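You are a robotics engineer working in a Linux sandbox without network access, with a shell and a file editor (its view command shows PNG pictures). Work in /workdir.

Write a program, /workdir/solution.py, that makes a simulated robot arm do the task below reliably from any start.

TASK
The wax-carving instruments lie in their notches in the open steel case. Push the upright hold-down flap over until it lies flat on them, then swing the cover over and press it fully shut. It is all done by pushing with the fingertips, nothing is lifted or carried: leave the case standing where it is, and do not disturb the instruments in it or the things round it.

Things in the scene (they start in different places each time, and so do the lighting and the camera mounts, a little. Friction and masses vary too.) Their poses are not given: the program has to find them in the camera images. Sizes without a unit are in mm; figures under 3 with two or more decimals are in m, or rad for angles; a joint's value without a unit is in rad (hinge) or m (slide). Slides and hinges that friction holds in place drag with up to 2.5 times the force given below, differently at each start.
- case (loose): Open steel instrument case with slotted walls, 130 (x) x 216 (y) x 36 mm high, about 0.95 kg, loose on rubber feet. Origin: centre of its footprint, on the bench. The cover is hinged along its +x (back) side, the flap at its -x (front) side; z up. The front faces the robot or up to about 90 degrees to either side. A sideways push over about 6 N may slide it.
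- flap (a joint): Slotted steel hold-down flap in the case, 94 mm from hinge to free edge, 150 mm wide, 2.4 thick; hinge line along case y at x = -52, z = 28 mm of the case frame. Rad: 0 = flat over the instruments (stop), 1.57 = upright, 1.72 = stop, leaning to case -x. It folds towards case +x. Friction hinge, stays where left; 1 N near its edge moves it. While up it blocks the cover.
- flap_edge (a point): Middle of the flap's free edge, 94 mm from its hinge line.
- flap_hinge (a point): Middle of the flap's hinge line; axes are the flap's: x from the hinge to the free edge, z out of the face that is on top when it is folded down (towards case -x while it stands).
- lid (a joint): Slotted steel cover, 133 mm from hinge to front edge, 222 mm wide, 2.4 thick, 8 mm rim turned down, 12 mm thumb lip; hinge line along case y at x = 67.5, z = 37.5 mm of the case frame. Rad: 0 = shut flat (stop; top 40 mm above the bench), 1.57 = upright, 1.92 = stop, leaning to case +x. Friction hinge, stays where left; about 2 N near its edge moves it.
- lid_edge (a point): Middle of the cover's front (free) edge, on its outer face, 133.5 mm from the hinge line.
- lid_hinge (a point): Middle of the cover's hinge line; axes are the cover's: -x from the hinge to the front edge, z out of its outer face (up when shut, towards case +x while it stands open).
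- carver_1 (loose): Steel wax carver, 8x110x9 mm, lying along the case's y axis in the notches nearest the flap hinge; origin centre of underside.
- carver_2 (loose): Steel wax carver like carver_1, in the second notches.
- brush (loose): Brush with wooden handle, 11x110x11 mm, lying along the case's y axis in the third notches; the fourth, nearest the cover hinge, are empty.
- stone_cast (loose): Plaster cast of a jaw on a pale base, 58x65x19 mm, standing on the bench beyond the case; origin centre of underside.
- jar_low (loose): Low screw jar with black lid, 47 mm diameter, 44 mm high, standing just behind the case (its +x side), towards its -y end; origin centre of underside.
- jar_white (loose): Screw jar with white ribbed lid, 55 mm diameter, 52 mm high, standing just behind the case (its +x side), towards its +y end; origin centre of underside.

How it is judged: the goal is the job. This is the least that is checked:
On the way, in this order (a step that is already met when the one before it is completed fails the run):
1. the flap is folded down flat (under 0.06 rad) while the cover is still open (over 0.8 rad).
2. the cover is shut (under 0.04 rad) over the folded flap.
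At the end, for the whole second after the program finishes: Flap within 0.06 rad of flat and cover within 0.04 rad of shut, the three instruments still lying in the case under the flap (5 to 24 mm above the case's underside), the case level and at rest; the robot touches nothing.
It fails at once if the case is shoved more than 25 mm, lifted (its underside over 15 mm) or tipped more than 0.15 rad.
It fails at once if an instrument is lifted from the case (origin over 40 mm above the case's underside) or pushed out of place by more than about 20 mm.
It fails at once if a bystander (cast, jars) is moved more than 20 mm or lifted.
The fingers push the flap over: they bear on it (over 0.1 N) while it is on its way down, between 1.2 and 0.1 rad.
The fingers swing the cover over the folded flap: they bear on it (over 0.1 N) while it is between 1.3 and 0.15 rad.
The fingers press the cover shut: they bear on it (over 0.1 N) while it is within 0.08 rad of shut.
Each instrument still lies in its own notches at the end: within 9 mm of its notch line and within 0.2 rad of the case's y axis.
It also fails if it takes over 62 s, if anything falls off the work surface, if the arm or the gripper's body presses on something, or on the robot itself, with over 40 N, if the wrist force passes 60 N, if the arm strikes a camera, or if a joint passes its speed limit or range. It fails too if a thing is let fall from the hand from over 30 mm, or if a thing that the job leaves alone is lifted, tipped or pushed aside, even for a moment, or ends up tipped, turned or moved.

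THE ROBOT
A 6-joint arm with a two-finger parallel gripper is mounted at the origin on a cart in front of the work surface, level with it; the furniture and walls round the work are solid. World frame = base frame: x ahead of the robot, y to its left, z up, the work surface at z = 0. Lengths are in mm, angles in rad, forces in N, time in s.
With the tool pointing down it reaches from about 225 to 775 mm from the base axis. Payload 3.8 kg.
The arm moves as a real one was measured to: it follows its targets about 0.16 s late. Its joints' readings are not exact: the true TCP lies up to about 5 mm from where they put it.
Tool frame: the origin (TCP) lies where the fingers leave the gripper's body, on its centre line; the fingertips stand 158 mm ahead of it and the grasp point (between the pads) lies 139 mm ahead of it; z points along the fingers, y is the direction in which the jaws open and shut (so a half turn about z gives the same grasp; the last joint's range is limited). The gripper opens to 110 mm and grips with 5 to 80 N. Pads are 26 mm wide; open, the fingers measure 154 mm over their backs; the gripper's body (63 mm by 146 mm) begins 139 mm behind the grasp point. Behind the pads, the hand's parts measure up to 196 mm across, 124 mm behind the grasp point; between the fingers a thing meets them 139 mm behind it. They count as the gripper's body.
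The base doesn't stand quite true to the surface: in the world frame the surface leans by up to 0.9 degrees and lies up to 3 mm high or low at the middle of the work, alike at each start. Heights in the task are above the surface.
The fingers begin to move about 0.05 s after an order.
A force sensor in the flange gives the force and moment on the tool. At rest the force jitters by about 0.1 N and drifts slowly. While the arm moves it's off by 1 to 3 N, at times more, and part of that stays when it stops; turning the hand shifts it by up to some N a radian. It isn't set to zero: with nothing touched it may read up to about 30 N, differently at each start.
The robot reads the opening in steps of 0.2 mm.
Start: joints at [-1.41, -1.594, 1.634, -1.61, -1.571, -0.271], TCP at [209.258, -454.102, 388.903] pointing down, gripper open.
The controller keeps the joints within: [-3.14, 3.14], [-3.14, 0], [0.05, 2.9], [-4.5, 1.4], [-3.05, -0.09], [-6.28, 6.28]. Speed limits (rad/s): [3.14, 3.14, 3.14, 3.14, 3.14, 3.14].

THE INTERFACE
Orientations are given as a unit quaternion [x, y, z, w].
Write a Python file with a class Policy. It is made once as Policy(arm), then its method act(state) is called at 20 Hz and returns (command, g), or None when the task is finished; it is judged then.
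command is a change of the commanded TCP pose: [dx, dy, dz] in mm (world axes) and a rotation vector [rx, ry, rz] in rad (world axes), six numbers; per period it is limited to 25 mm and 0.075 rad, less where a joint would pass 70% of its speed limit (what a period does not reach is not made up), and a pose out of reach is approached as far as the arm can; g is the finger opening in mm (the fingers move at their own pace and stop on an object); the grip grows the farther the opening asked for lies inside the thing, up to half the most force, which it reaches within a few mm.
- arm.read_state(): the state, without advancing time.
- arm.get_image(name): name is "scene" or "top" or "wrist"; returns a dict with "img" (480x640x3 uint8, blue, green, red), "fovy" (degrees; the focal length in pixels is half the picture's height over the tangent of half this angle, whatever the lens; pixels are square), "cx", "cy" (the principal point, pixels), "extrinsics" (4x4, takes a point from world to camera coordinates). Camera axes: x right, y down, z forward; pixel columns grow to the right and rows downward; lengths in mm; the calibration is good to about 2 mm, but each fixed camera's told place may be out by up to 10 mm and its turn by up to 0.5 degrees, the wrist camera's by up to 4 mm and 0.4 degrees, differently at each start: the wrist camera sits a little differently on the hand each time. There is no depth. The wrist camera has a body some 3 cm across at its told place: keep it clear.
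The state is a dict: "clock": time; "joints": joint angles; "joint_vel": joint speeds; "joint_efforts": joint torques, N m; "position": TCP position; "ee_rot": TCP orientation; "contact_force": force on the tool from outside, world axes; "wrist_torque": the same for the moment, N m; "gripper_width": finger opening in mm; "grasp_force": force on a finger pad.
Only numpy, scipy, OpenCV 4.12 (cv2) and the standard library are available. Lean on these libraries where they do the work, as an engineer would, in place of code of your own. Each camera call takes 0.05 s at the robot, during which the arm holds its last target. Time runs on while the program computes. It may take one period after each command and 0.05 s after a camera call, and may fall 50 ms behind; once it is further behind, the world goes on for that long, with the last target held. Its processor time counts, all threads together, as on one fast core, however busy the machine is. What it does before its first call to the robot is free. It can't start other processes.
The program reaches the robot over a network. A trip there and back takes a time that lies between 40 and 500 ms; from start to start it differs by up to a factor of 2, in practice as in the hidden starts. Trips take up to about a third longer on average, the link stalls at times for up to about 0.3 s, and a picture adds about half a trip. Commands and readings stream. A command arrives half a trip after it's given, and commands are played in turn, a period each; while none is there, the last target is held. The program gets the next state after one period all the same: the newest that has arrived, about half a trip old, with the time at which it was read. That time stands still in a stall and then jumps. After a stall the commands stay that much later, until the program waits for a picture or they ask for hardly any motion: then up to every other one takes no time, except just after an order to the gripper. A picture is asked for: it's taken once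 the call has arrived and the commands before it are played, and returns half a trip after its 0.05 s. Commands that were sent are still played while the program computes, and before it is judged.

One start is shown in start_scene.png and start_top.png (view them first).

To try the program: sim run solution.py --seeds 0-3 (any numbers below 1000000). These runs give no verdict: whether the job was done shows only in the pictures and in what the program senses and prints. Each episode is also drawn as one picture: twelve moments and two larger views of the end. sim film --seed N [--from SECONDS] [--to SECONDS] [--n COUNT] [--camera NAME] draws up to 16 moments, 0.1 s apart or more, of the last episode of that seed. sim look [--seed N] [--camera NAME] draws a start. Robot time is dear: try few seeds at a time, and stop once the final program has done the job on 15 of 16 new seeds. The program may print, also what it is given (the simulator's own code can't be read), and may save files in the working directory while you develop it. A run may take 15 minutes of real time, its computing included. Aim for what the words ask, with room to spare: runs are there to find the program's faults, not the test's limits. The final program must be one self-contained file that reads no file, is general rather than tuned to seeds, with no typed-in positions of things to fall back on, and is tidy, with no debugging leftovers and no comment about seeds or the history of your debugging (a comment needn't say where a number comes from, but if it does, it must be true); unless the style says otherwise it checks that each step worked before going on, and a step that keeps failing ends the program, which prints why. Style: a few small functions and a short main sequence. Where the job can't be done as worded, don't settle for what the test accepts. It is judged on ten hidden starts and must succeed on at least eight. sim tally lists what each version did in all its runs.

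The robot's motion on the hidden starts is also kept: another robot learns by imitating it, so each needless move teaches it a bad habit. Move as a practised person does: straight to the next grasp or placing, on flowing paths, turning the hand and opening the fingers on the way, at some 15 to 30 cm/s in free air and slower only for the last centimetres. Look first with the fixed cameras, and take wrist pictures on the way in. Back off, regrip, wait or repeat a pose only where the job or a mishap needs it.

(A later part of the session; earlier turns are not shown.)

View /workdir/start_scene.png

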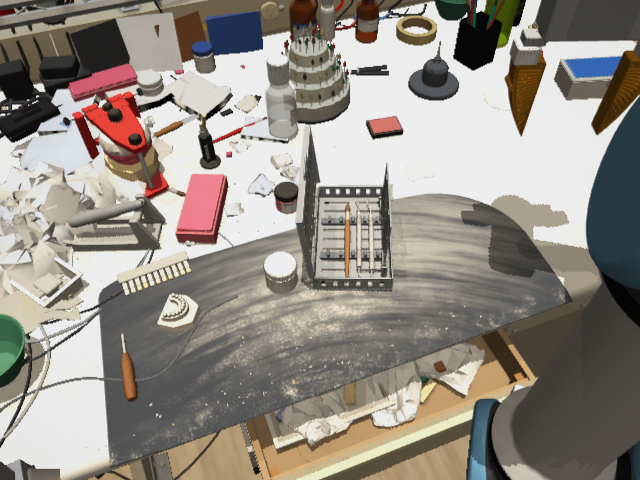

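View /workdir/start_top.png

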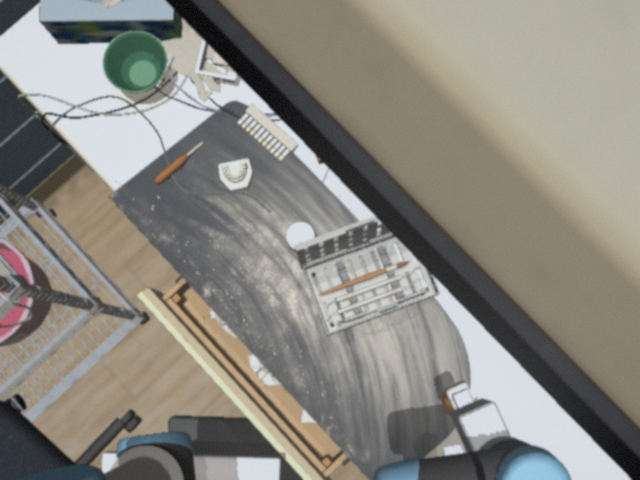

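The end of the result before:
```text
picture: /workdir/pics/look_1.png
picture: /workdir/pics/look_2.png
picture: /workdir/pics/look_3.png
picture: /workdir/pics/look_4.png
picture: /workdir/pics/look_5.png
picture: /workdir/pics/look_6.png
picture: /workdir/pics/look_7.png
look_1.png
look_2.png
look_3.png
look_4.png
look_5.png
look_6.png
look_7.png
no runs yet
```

```bash
cd /workdir; python3 -c "
import cv2,numpy as np
I=[cv2.imread(f'pics/look_{i}.png') for i in range(1,8)]
print([i.shape for i in I])
cv2.imwrite('m.png',np.vstack([np.hstack(I[0:3]),np.hstack(I[3:6])]))
"
```

View /workdir/m.png

View /workdir/pics/look_7.png

```text
[(480, 640, 3), (480, 640, 3), (480, 640, 3), (480, 640, 3), (480, 640, 3), (480, 640, 3), (480, 640, 3)]
```

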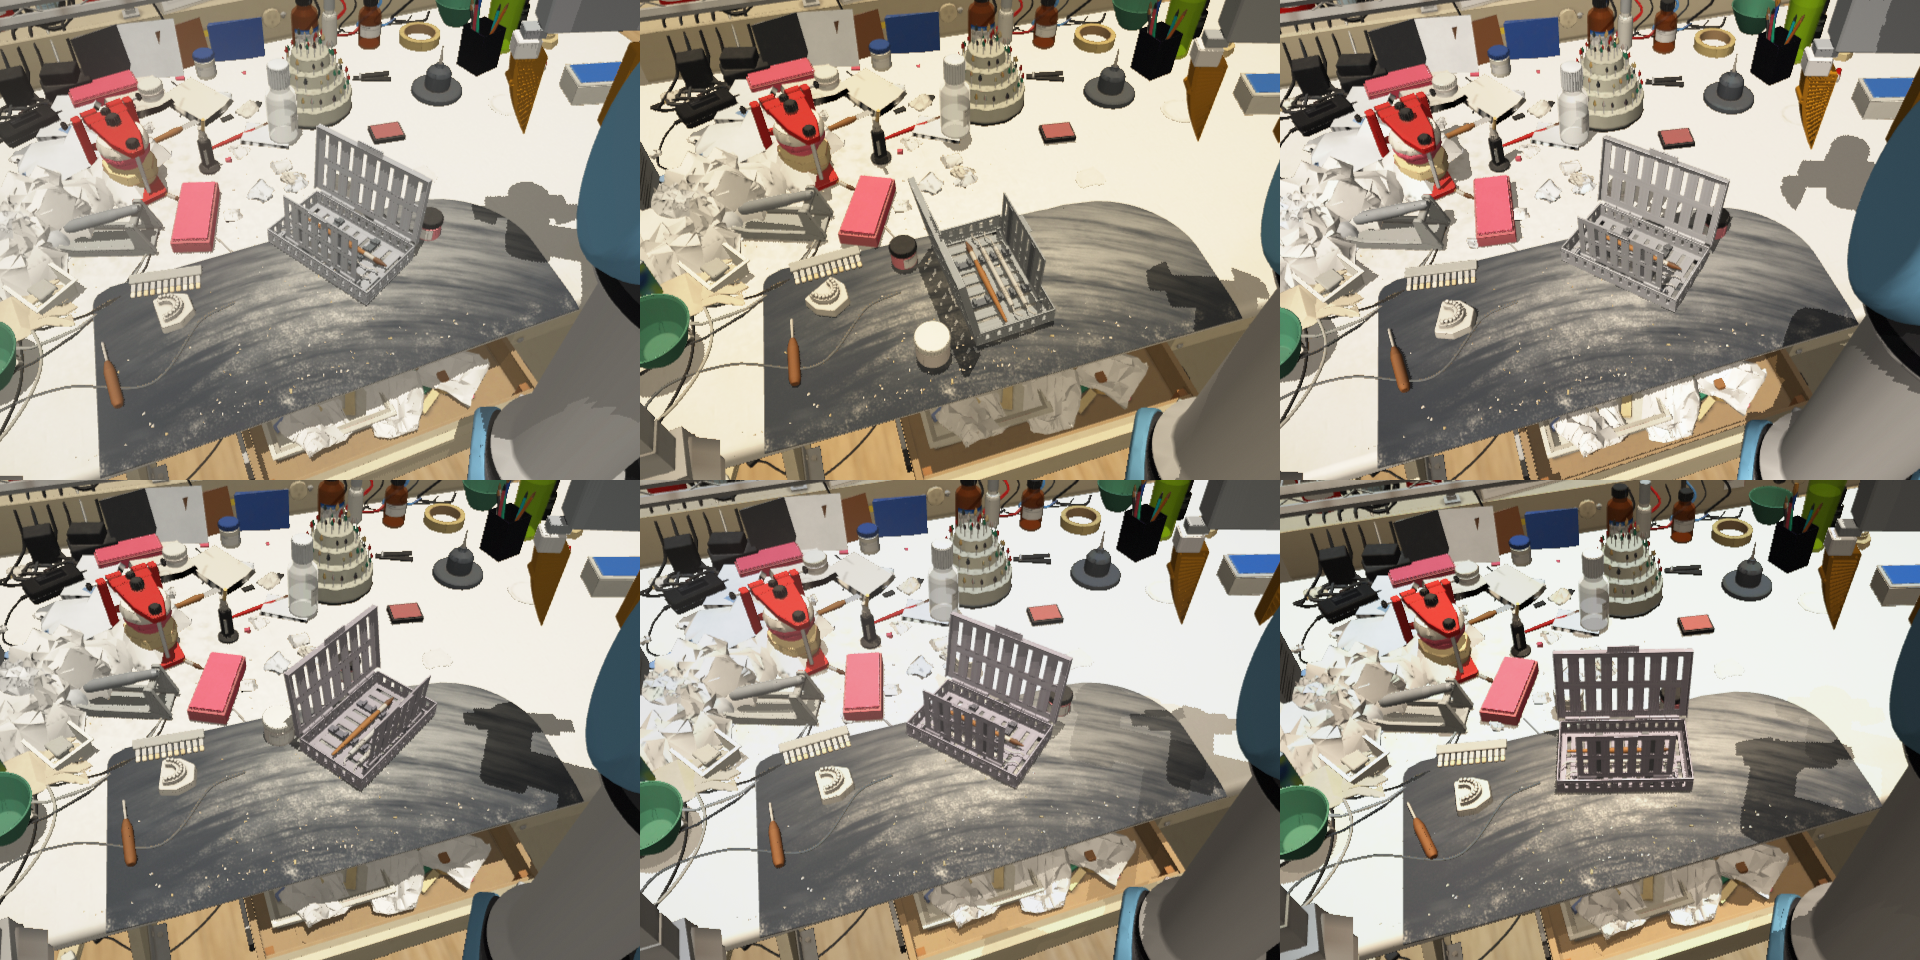

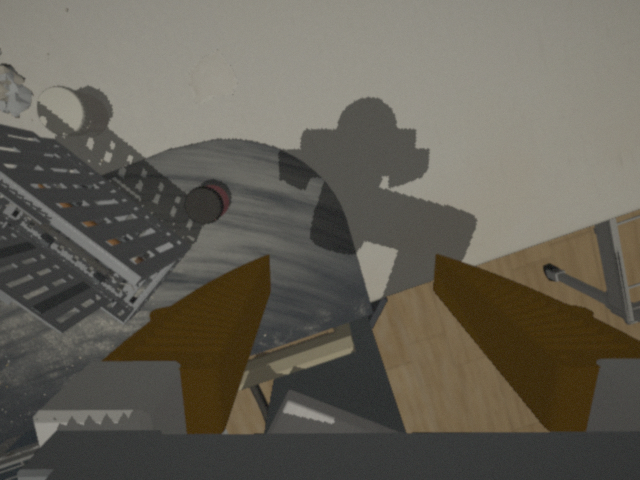

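```bash
cd /workdir; mkdir -p data; cat > grab.py <<'E'
import numpy as np, pickle, glob, time
class Policy:
    def __init__(s, arm): s.arm=arm
    def act(s, st):
        d={'state':st}
        for n in ('scene','top','wrist'):
            d[n]=s.arm.get_image(n)
            print(n, s.arm.read_state()['clock'])
        k=len(glob.glob('/workdir/data/g*.pkl'))
        pickle.dump(d,open(f'/workdir/data/g{k}.pkl','wb'))
        if k==0:
            print(st)
            for n in ('scene','top','wrist'): print({a:b for a,b in d[n].items() if a!='img'}, np.linalg.inv(d[n]['extrinsics']).round(3))
        return None
E
sim run grab.py --seeds 0; ls data
```

```text
seed 0: ran (1.67 s)
  peaks (forces smoothed over 0.04 s; joint_speed as a share of its limit): {'wrist_N': 0.03, 'joint_speed': 0.0}
  printed:
    scene 0.1
    top 0.2167
    wrist 0.35
    {'clock': 0.0, 'joints': array([-1.410312, -1.594308,  1.633812, -1.610292, -1.5708  , -0.27132 ]), 'joint_vel': array([ 0.00028447, -0.0002461 , -0.00127217,  0.00037422, -0.00081328,
           -0.00014497]), 'joint_efforts': array([-2.76347184e-01, -2.27102604e+01, -2.46198012e+01, -2.89930670e+00,
           -2.35572022e-02,  1.43754410e-02]), 'position': array([ 209.25150266, -454.09864357,  388.90016239]), 'ee_rot': array([ 5.39207662e-01,  8.42172843e-01,  1.87776428e-06, -4.14499560e-06]), 'contact_force': array([  3.4768784 ,   6.08725111, -10.15817004]), 'wrist_torque': array([ 0.22506868, -0.21620543, -0.05191207]), 'grasp_force': 0.0, 'gripper_width': 110.53200000000001}
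    {'fovy': 45.89067483362368, 'cx': 323.66835409690646, 'cy': 246.20118157838658, 'extrinsics': array([[-9.12318423e-01, -4.08841661e-01, -2.28821299e-02,
             3.42380817e+02],
           [-3.01343496e-01,  7.08174963e-01, -6.38498488e-01,
             3.62797998e+02],
           [ 2.77249334e-01, -5.75618553e-01, -7.69282841e-01,
             6.72628149e+02],
           [ 0.00000000e+00,  0.00000000e+00,  0.00000000e+00,
             1.00000000e+00]])} [[-9.12000e-01 -3.01000e-01  2.77000e-01  2.35201e+02]
     [-4.09000e-01  7.08000e-01 -5.76000e-01  2.70232e+02]
     [-2.30000e-02 -6.38000e-01 -7.69000e-01  7.56922e+02]
     [ 0.00000e+00  0.00000e+00  0.00000e+00  1.00000e+00]]
    {'fovy': 35.267420014865074, 'cx': 321.5752452492029, 'cy': 253.751974956485, 'extrinsics': array([[-2.12466404e-04, -9.99942311e-01, -1.07391700e-02,
            -2.25593028e+02],
           [-9.87664662e-01,  1.89141303e-03, -1.56572468e-01,
             5.28666729e+02],
           [ 1.56583747e-01,  1.05734324e-02, -9.87608087e-01,
             1.28999247e+03],
           [ 0.00000000e+00,  0.00000000e+00,  0.00000000e+00,
             1.00000000e+00]])} [[-0.000000e+00 -9.880000e-01  1.570000e-01  3.201060e+02]
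     [-1.000000e+00  2.000000e-03  1.100000e-02 -2.402200e+02]
     [-1.100000e-02 -1.570000e-01 -9.880000e-01  1.354359e+03]
     [ 0.000000e+00  0.000000e+00  0.000000e+00  1.000000e+00]]
    {'fovy': 69.48276230790994, 'cx': 319.4171253024311, 'cy': 232.68832715836734, 'extrinsics': array([[-9.08078271e-01, -4.18800494e-01, -2.02729701e-05,
             2.09093526e+01],
           [-4.07006512e-01,  8.82494163e-01,  2.35689945e-01,
             4.55059748e+02],
           [-9.86891747e-02,  2.14033169e-01, -9.71828302e-01,
             5.76880274e+02],
           [ 0.00000000e+00,  0.00000000e+00,  0.00000000e+00,
             1.00000000e+00]])} [[-9.08000e-01 -4.07000e-01 -9.90000e-02  2.61131e+02]
     [-4.19000e-01  8.82000e-01  2.14000e-01 -5.16302e+02]
     [-0.00000e+00  2.36000e-01 -9.72000e-01  4.53376e+02]
     [ 0.00000e+00  0.00000e+00  0.00000e+00  1.00000e+00]]
1 run
g0.pkl
```

```bash
cd /workdir; sim run grab.py --seeds 1-11 | grep -v -e peaks -e printed; ls data pics; python3 -c "
import cv2,numpy as np,pickle
D=[pickle.load(open(f'data/g{i}.pkl','rb')) for i in range(12)]
for n in ('scene','top','wrist'):
  cv2.imwrite(f'm_{n}.png',np.vstack([np.hstack([d[n]['img'] for d in D[r*3:r*3+3]]) for r in range(4)]))
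for d in D:
  print([ (np.linalg.inv(d[n]['extrinsics'])[:3,3].round(0), round(d[n]['fovy'],1)) for n in ('scene','top','wrist')])
"
```

```text
seed 1: ran (1.7 s)
    scene 0.0917
    top 0.2333
    wrist 0.3833
seed 2: ran (1.79 s)
    scene 0.2083
    top 0.3417
    wrist 0.4667
seed 3: ran (1.73 s)
    scene 0.1167
    top 0.2667
    wrist 0.4083
seed 4: ran (1.65 s)
    scene 0.1
    top 0.2
    wrist 0.325
seed 5: ran (1.92 s)
    scene 0.1
    top 0.4583
    wrist 0.5833
seed 6: ran (1.7 s)
    scene 0.1
    top 0.2583
    wrist 0.375
seed 7: ran (1.71 s)
    scene 0.1
    top 0.2417
    wrist 0.375
seed 8: ran (1.79 s)
    scene 0.1417
    top 0.3083
    wrist 0.45
seed 9: ran (1.69 s)
    scene 0.1
    top 0.2333
    wrist 0.3583
seed 10: ran (1.65 s)
    scene 0.1
    top 0.2167
    wrist 0.325
seed 11: ran (1.67 s)
    scene 0.1
    top 0.225
    wrist 0.35
11 run
data:
g0.pkl
g1.pkl
g10.pkl
g11.pkl
g2.pkl
g3.pkl
g4.pkl
g5.pkl
g6.pkl
g7.pkl
g8.pkl
g9.pkl

pics:
look_1.png
look_2.png
look_3.png
look_4.png
look_5.png
look_6.png
look_7.png
[(array([235., 270., 757.]), 45.9), (array([ 320., -240., 1354.]), 35.3), (array([ 261., -516.,  453.]), 69.5)]
[(array([229., 273., 762.]), 45.9), (array([ 305., -259., 1380.]), 35.3), (array([ 261., -516.,  453.]), 69.5)]
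[(array([253., 290., 756.]), 45.9), (array([ 315., -249., 1347.]), 35.3), (array([ 261., -516.,  453.]), 69.5)]
[(array([240., 286., 766.]), 45.9), (array([ 319., -259., 1374.]), 35.3), (array([ 261., -516.,  453.]), 69.5)]
[(array([246., 295., 781.]), 45.9), (array([ 318., -252., 1341.]), 35.3), (array([ 261., -516.,  453.]), 69.5)]
[(array([244., 300., 757.]), 45.9), (array([ 294., -253., 1373.]), 35.3), (array([ 261., -516.,  453.]), 69.5)]
[(array([254., 301., 782.]), 45.9), (array([ 300., -270., 1376.]), 35.3), (array([ 261., -516.,  453.]), 69.5)]
[(array([220., 280., 751.]), 45.9), (array([ 315., -242., 1344.]), 35.3), (array([ 261., -516.,  453.]), 69.5)]
[(array([223., 292., 775.]), 45.9), (array([ 292., -248., 1368.]), 35.3), (array([ 261., -516.,  453.]), 69.5)]
[(array([229., 305., 756.]), 45.9), (array([ 294., -255., 1372.]), 35.3), (array([ 261., -516.,  453.]), 69.5)]
[(array([222., 295., 775.]), 45.9), (array([ 292., -254., 1346.]), 35.3), (array([ 261., -516.,  453.]), 69.5)]
[(array([222., 295., 755.]), 45.9), (array([ 306., -259., 1378.]), 35.3), (array([ 261., -516.,  453.]), 69.5)]
```

View /workdir/m_scene.png

View /workdir/m_top.png

View /workdir/m_wrist.png

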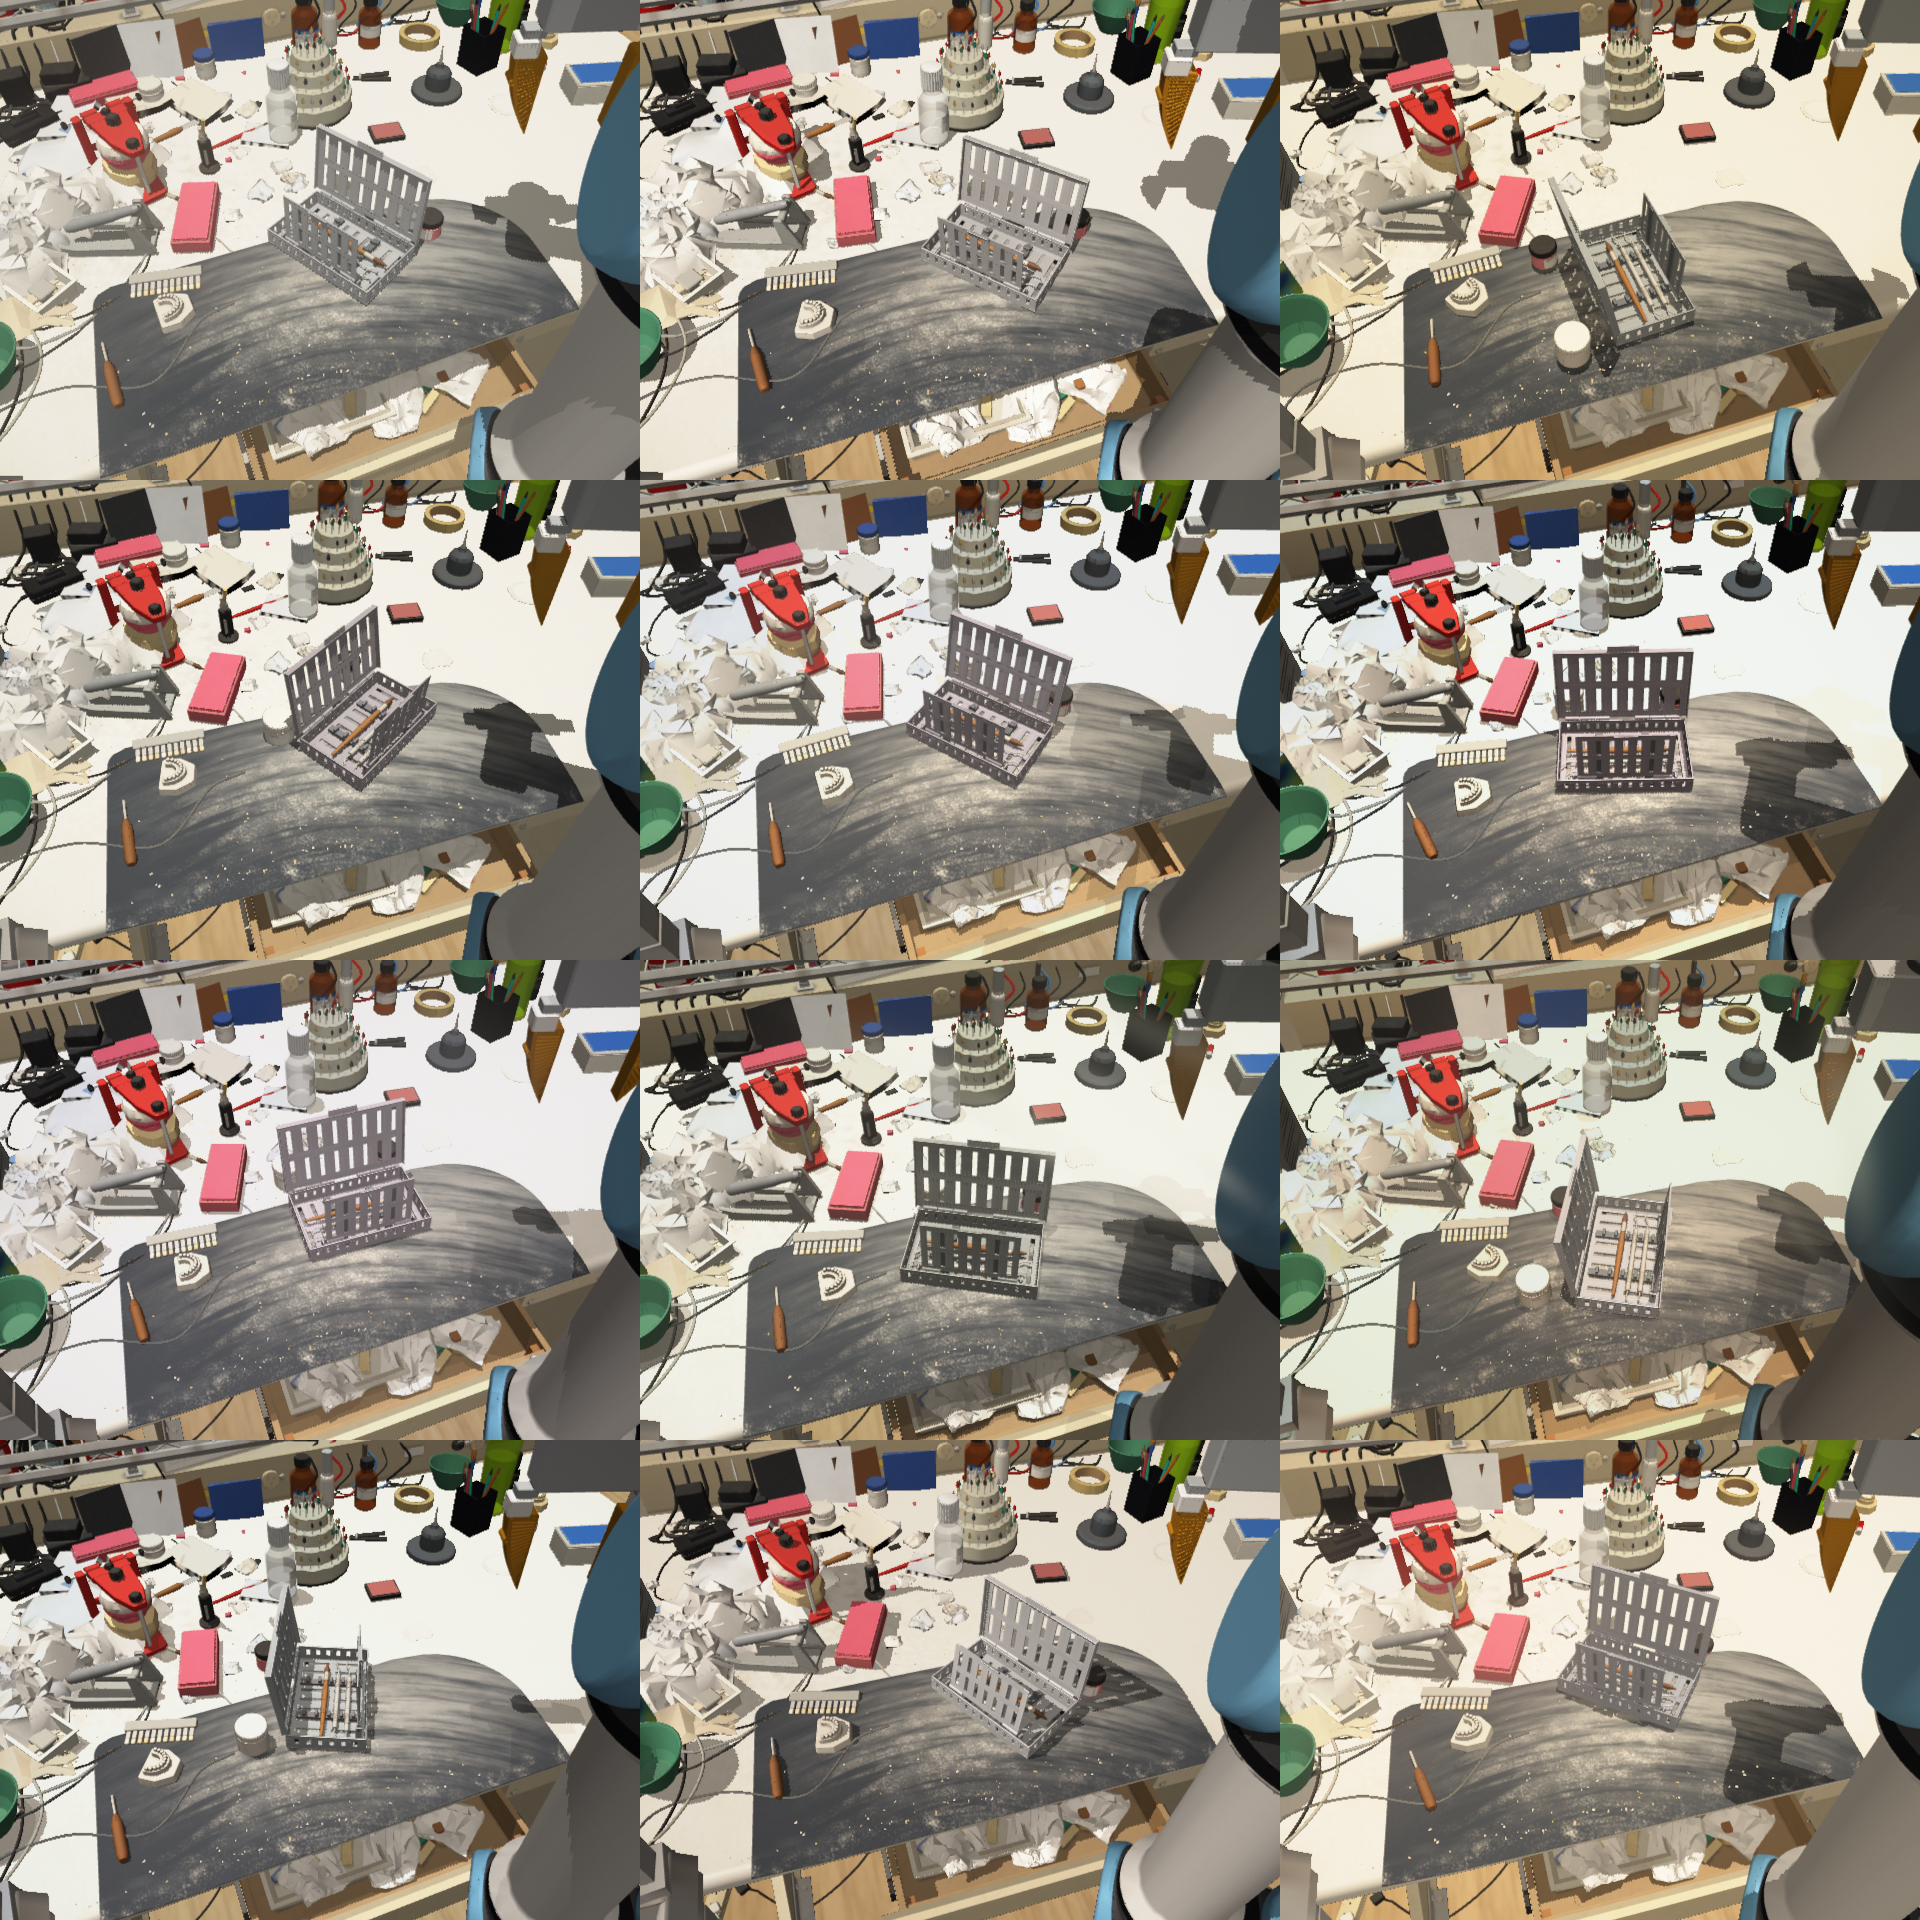

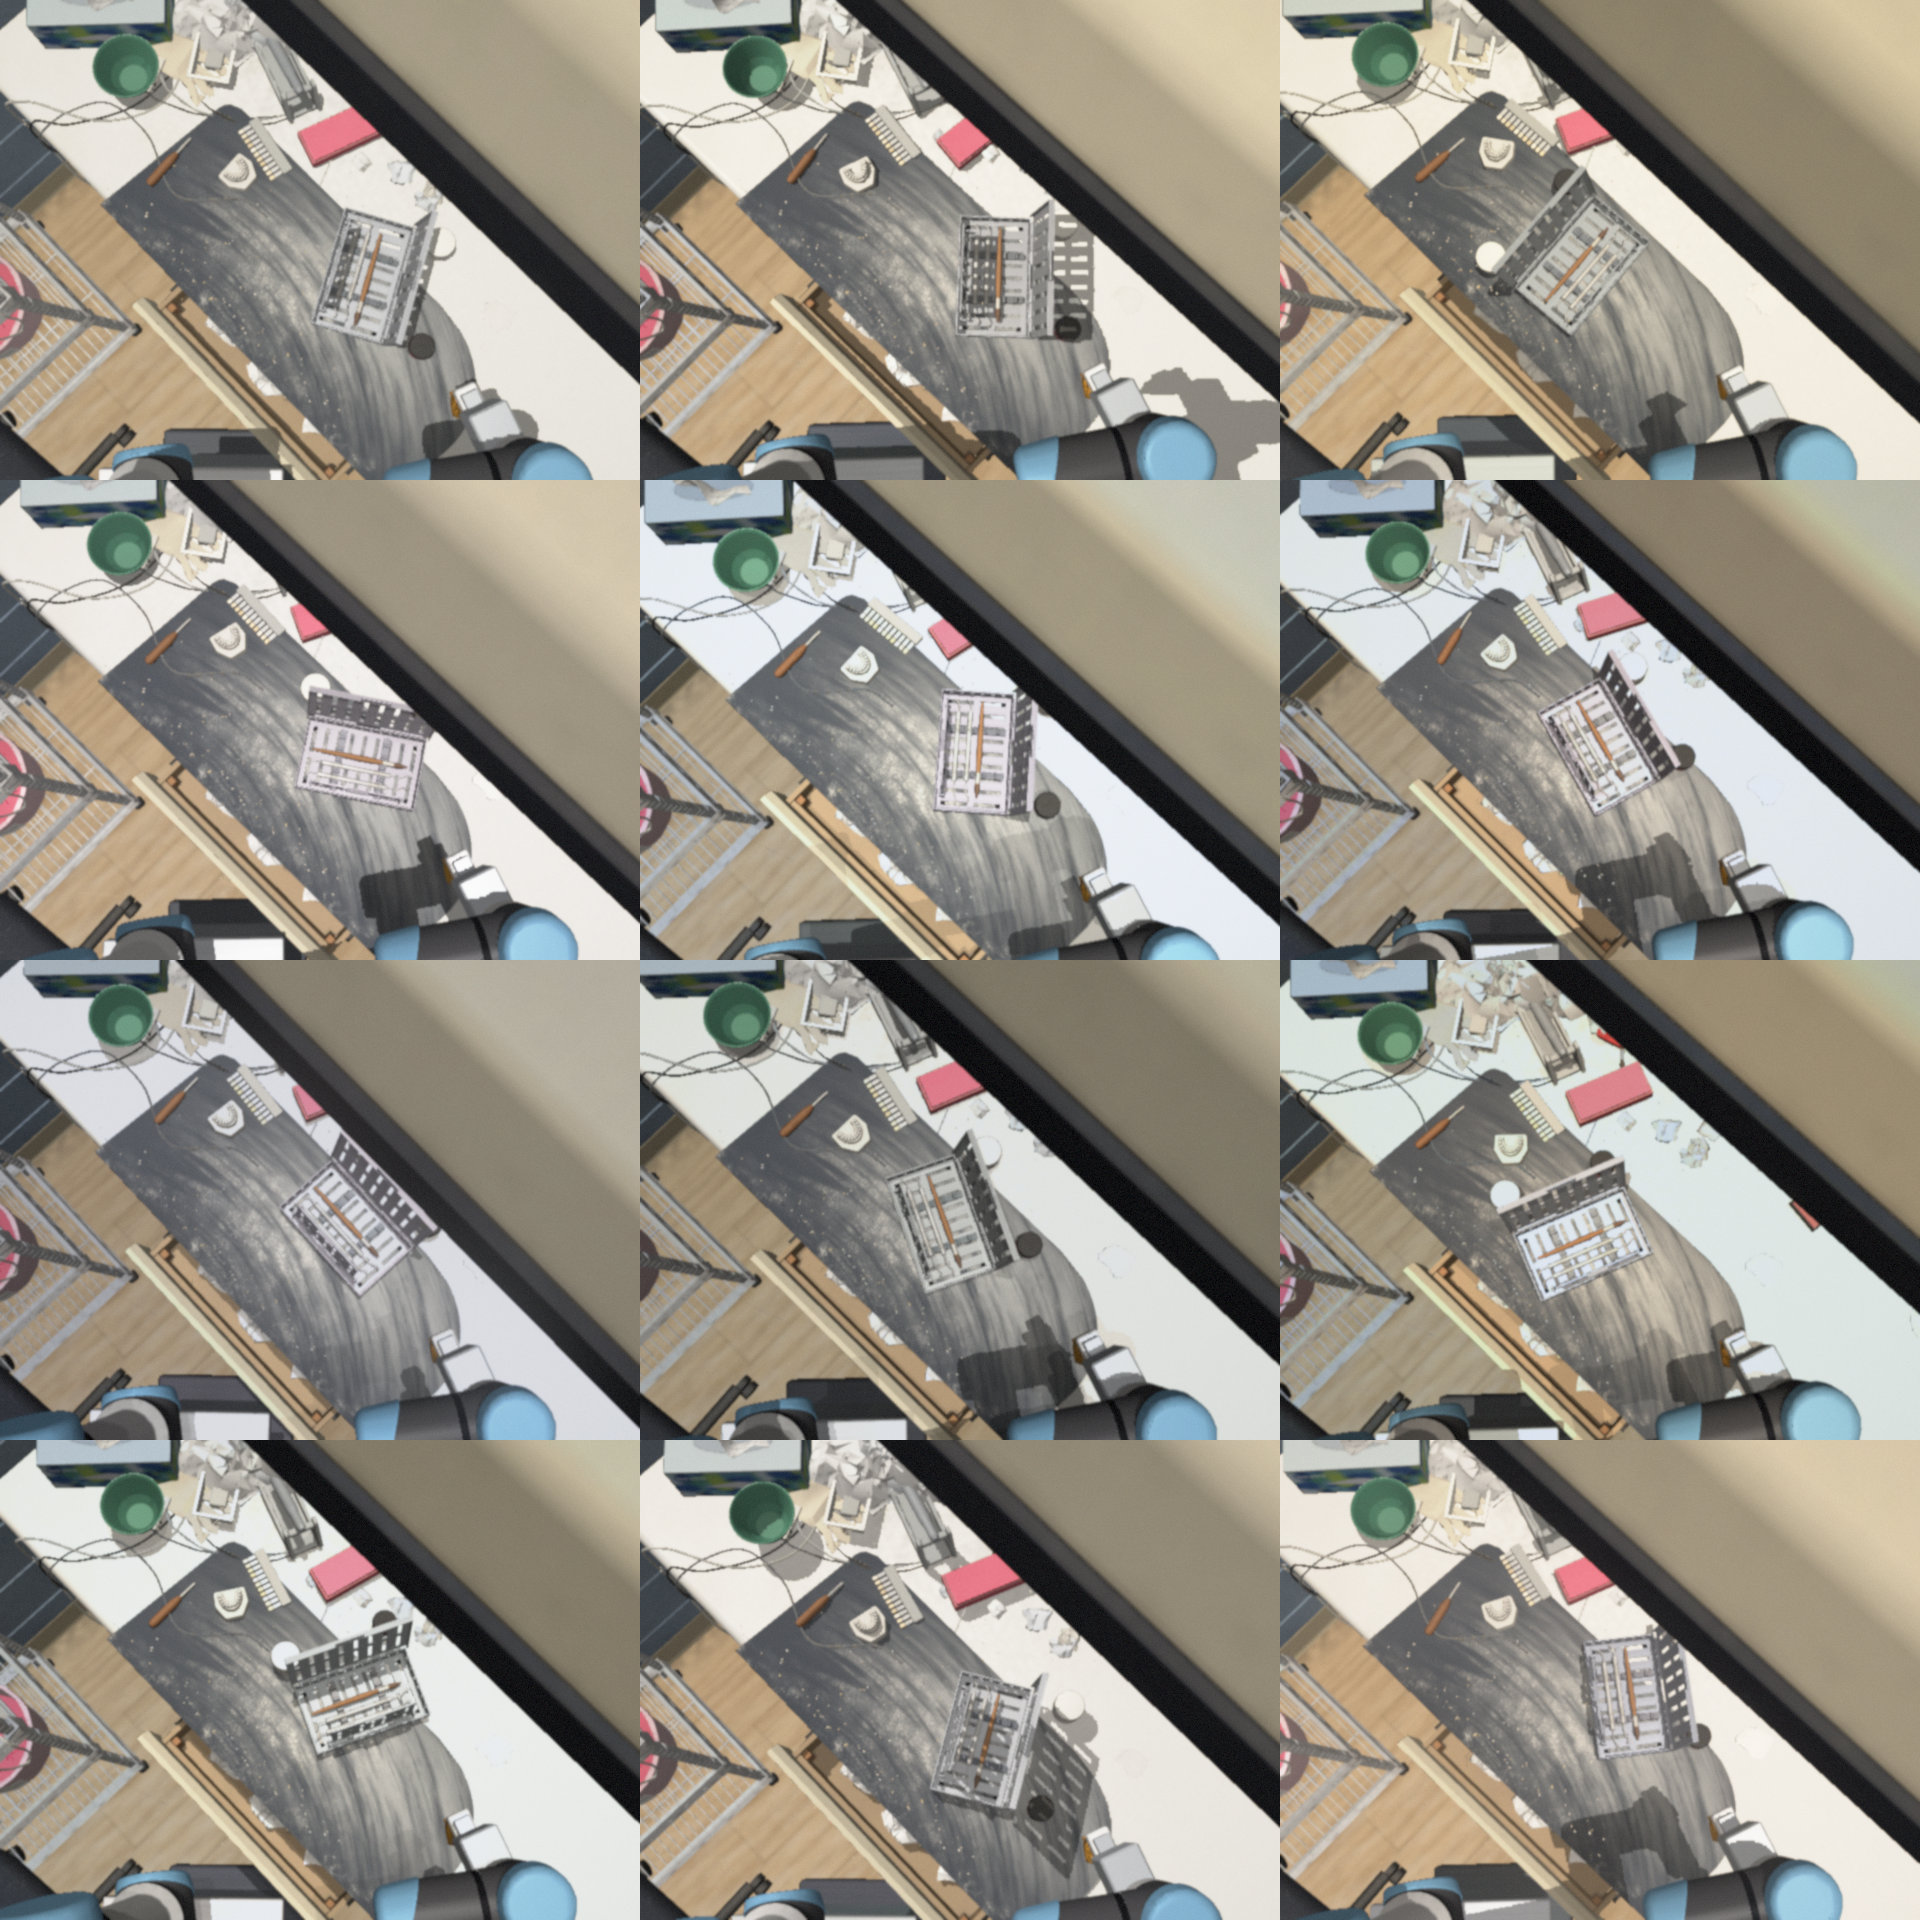

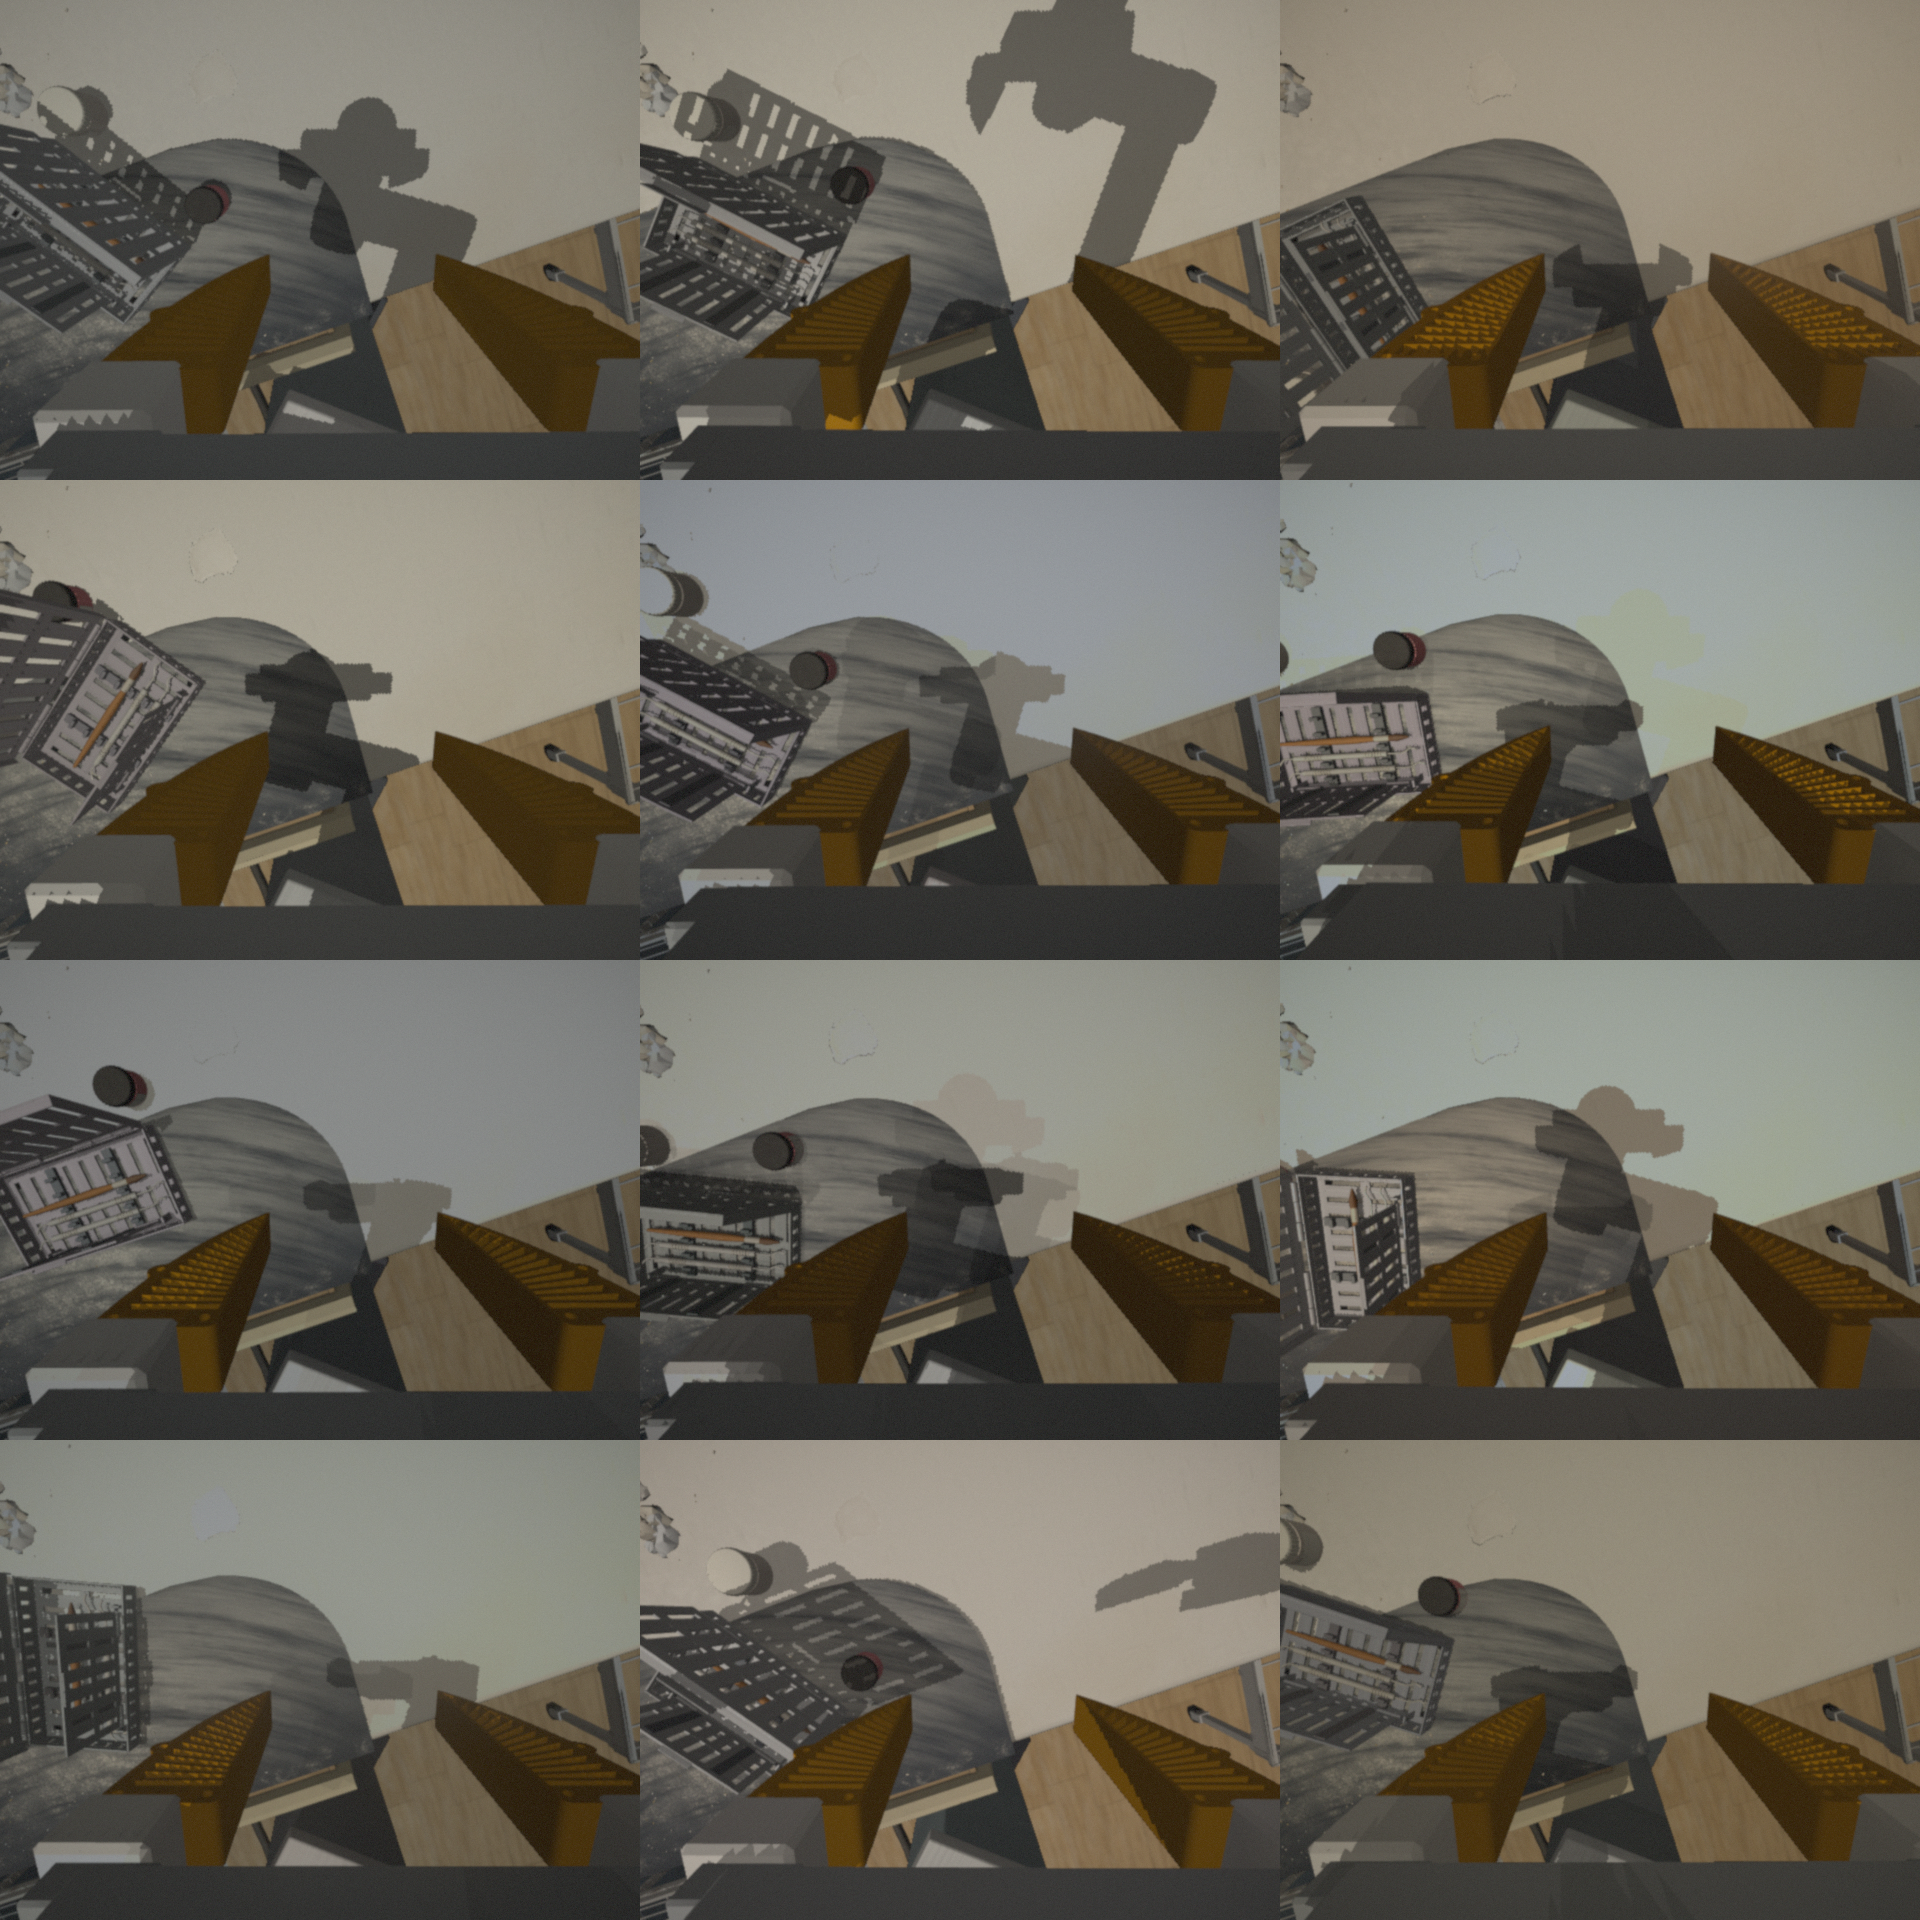

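```bash
cd /workdir; python3 -c "
import cv2,numpy as np,pickle
D=[pickle.load(open(f'data/g{i}.pkl','rb')) for i in range(12)]
z=lambda i,n,x,y,w=200:cv2.resize(D[i][n]['img'][y:y+w,x:x+w],(900,900),interpolation=cv2.INTER_CUBIC)
cv2.imwrite('m.png',np.vstack([np.hstack([z(5,'scene',245,140),z(3,'scene',260,115)]),np.hstack([z(8,'scene',240,165),z(3,'top',270,170)])]))
from scipy.spatial.transform import Rotation as R
st=D[0]['state'];T=np.eye(4);T[:3,:3]=R.from_quat(st['ee_rot']).as_matrix();T[:3,3]=st['position']
print(T.round(3));print((np.linalg.inv(T)@np.linalg.inv(D[0]['wrist']['extrinsics'])).round(3))
"
```

View /workdir/m.png

```text
[[-4.19000e-01  9.08000e-01 -0.00000e+00  2.09252e+02]
 [ 9.08000e-01  4.19000e-01  0.00000e+00 -4.54099e+02]
 [ 0.00000e+00 -0.00000e+00 -1.00000e+00  3.88900e+02]
 [ 0.00000e+00  0.00000e+00  0.00000e+00  1.00000e+00]]
[[ -0.      0.972   0.236 -78.206]
 [ -1.     -0.     -0.     21.085]
 [  0.     -0.236   0.972 -64.477]
 [  0.      0.      0.      1.   ]]
```

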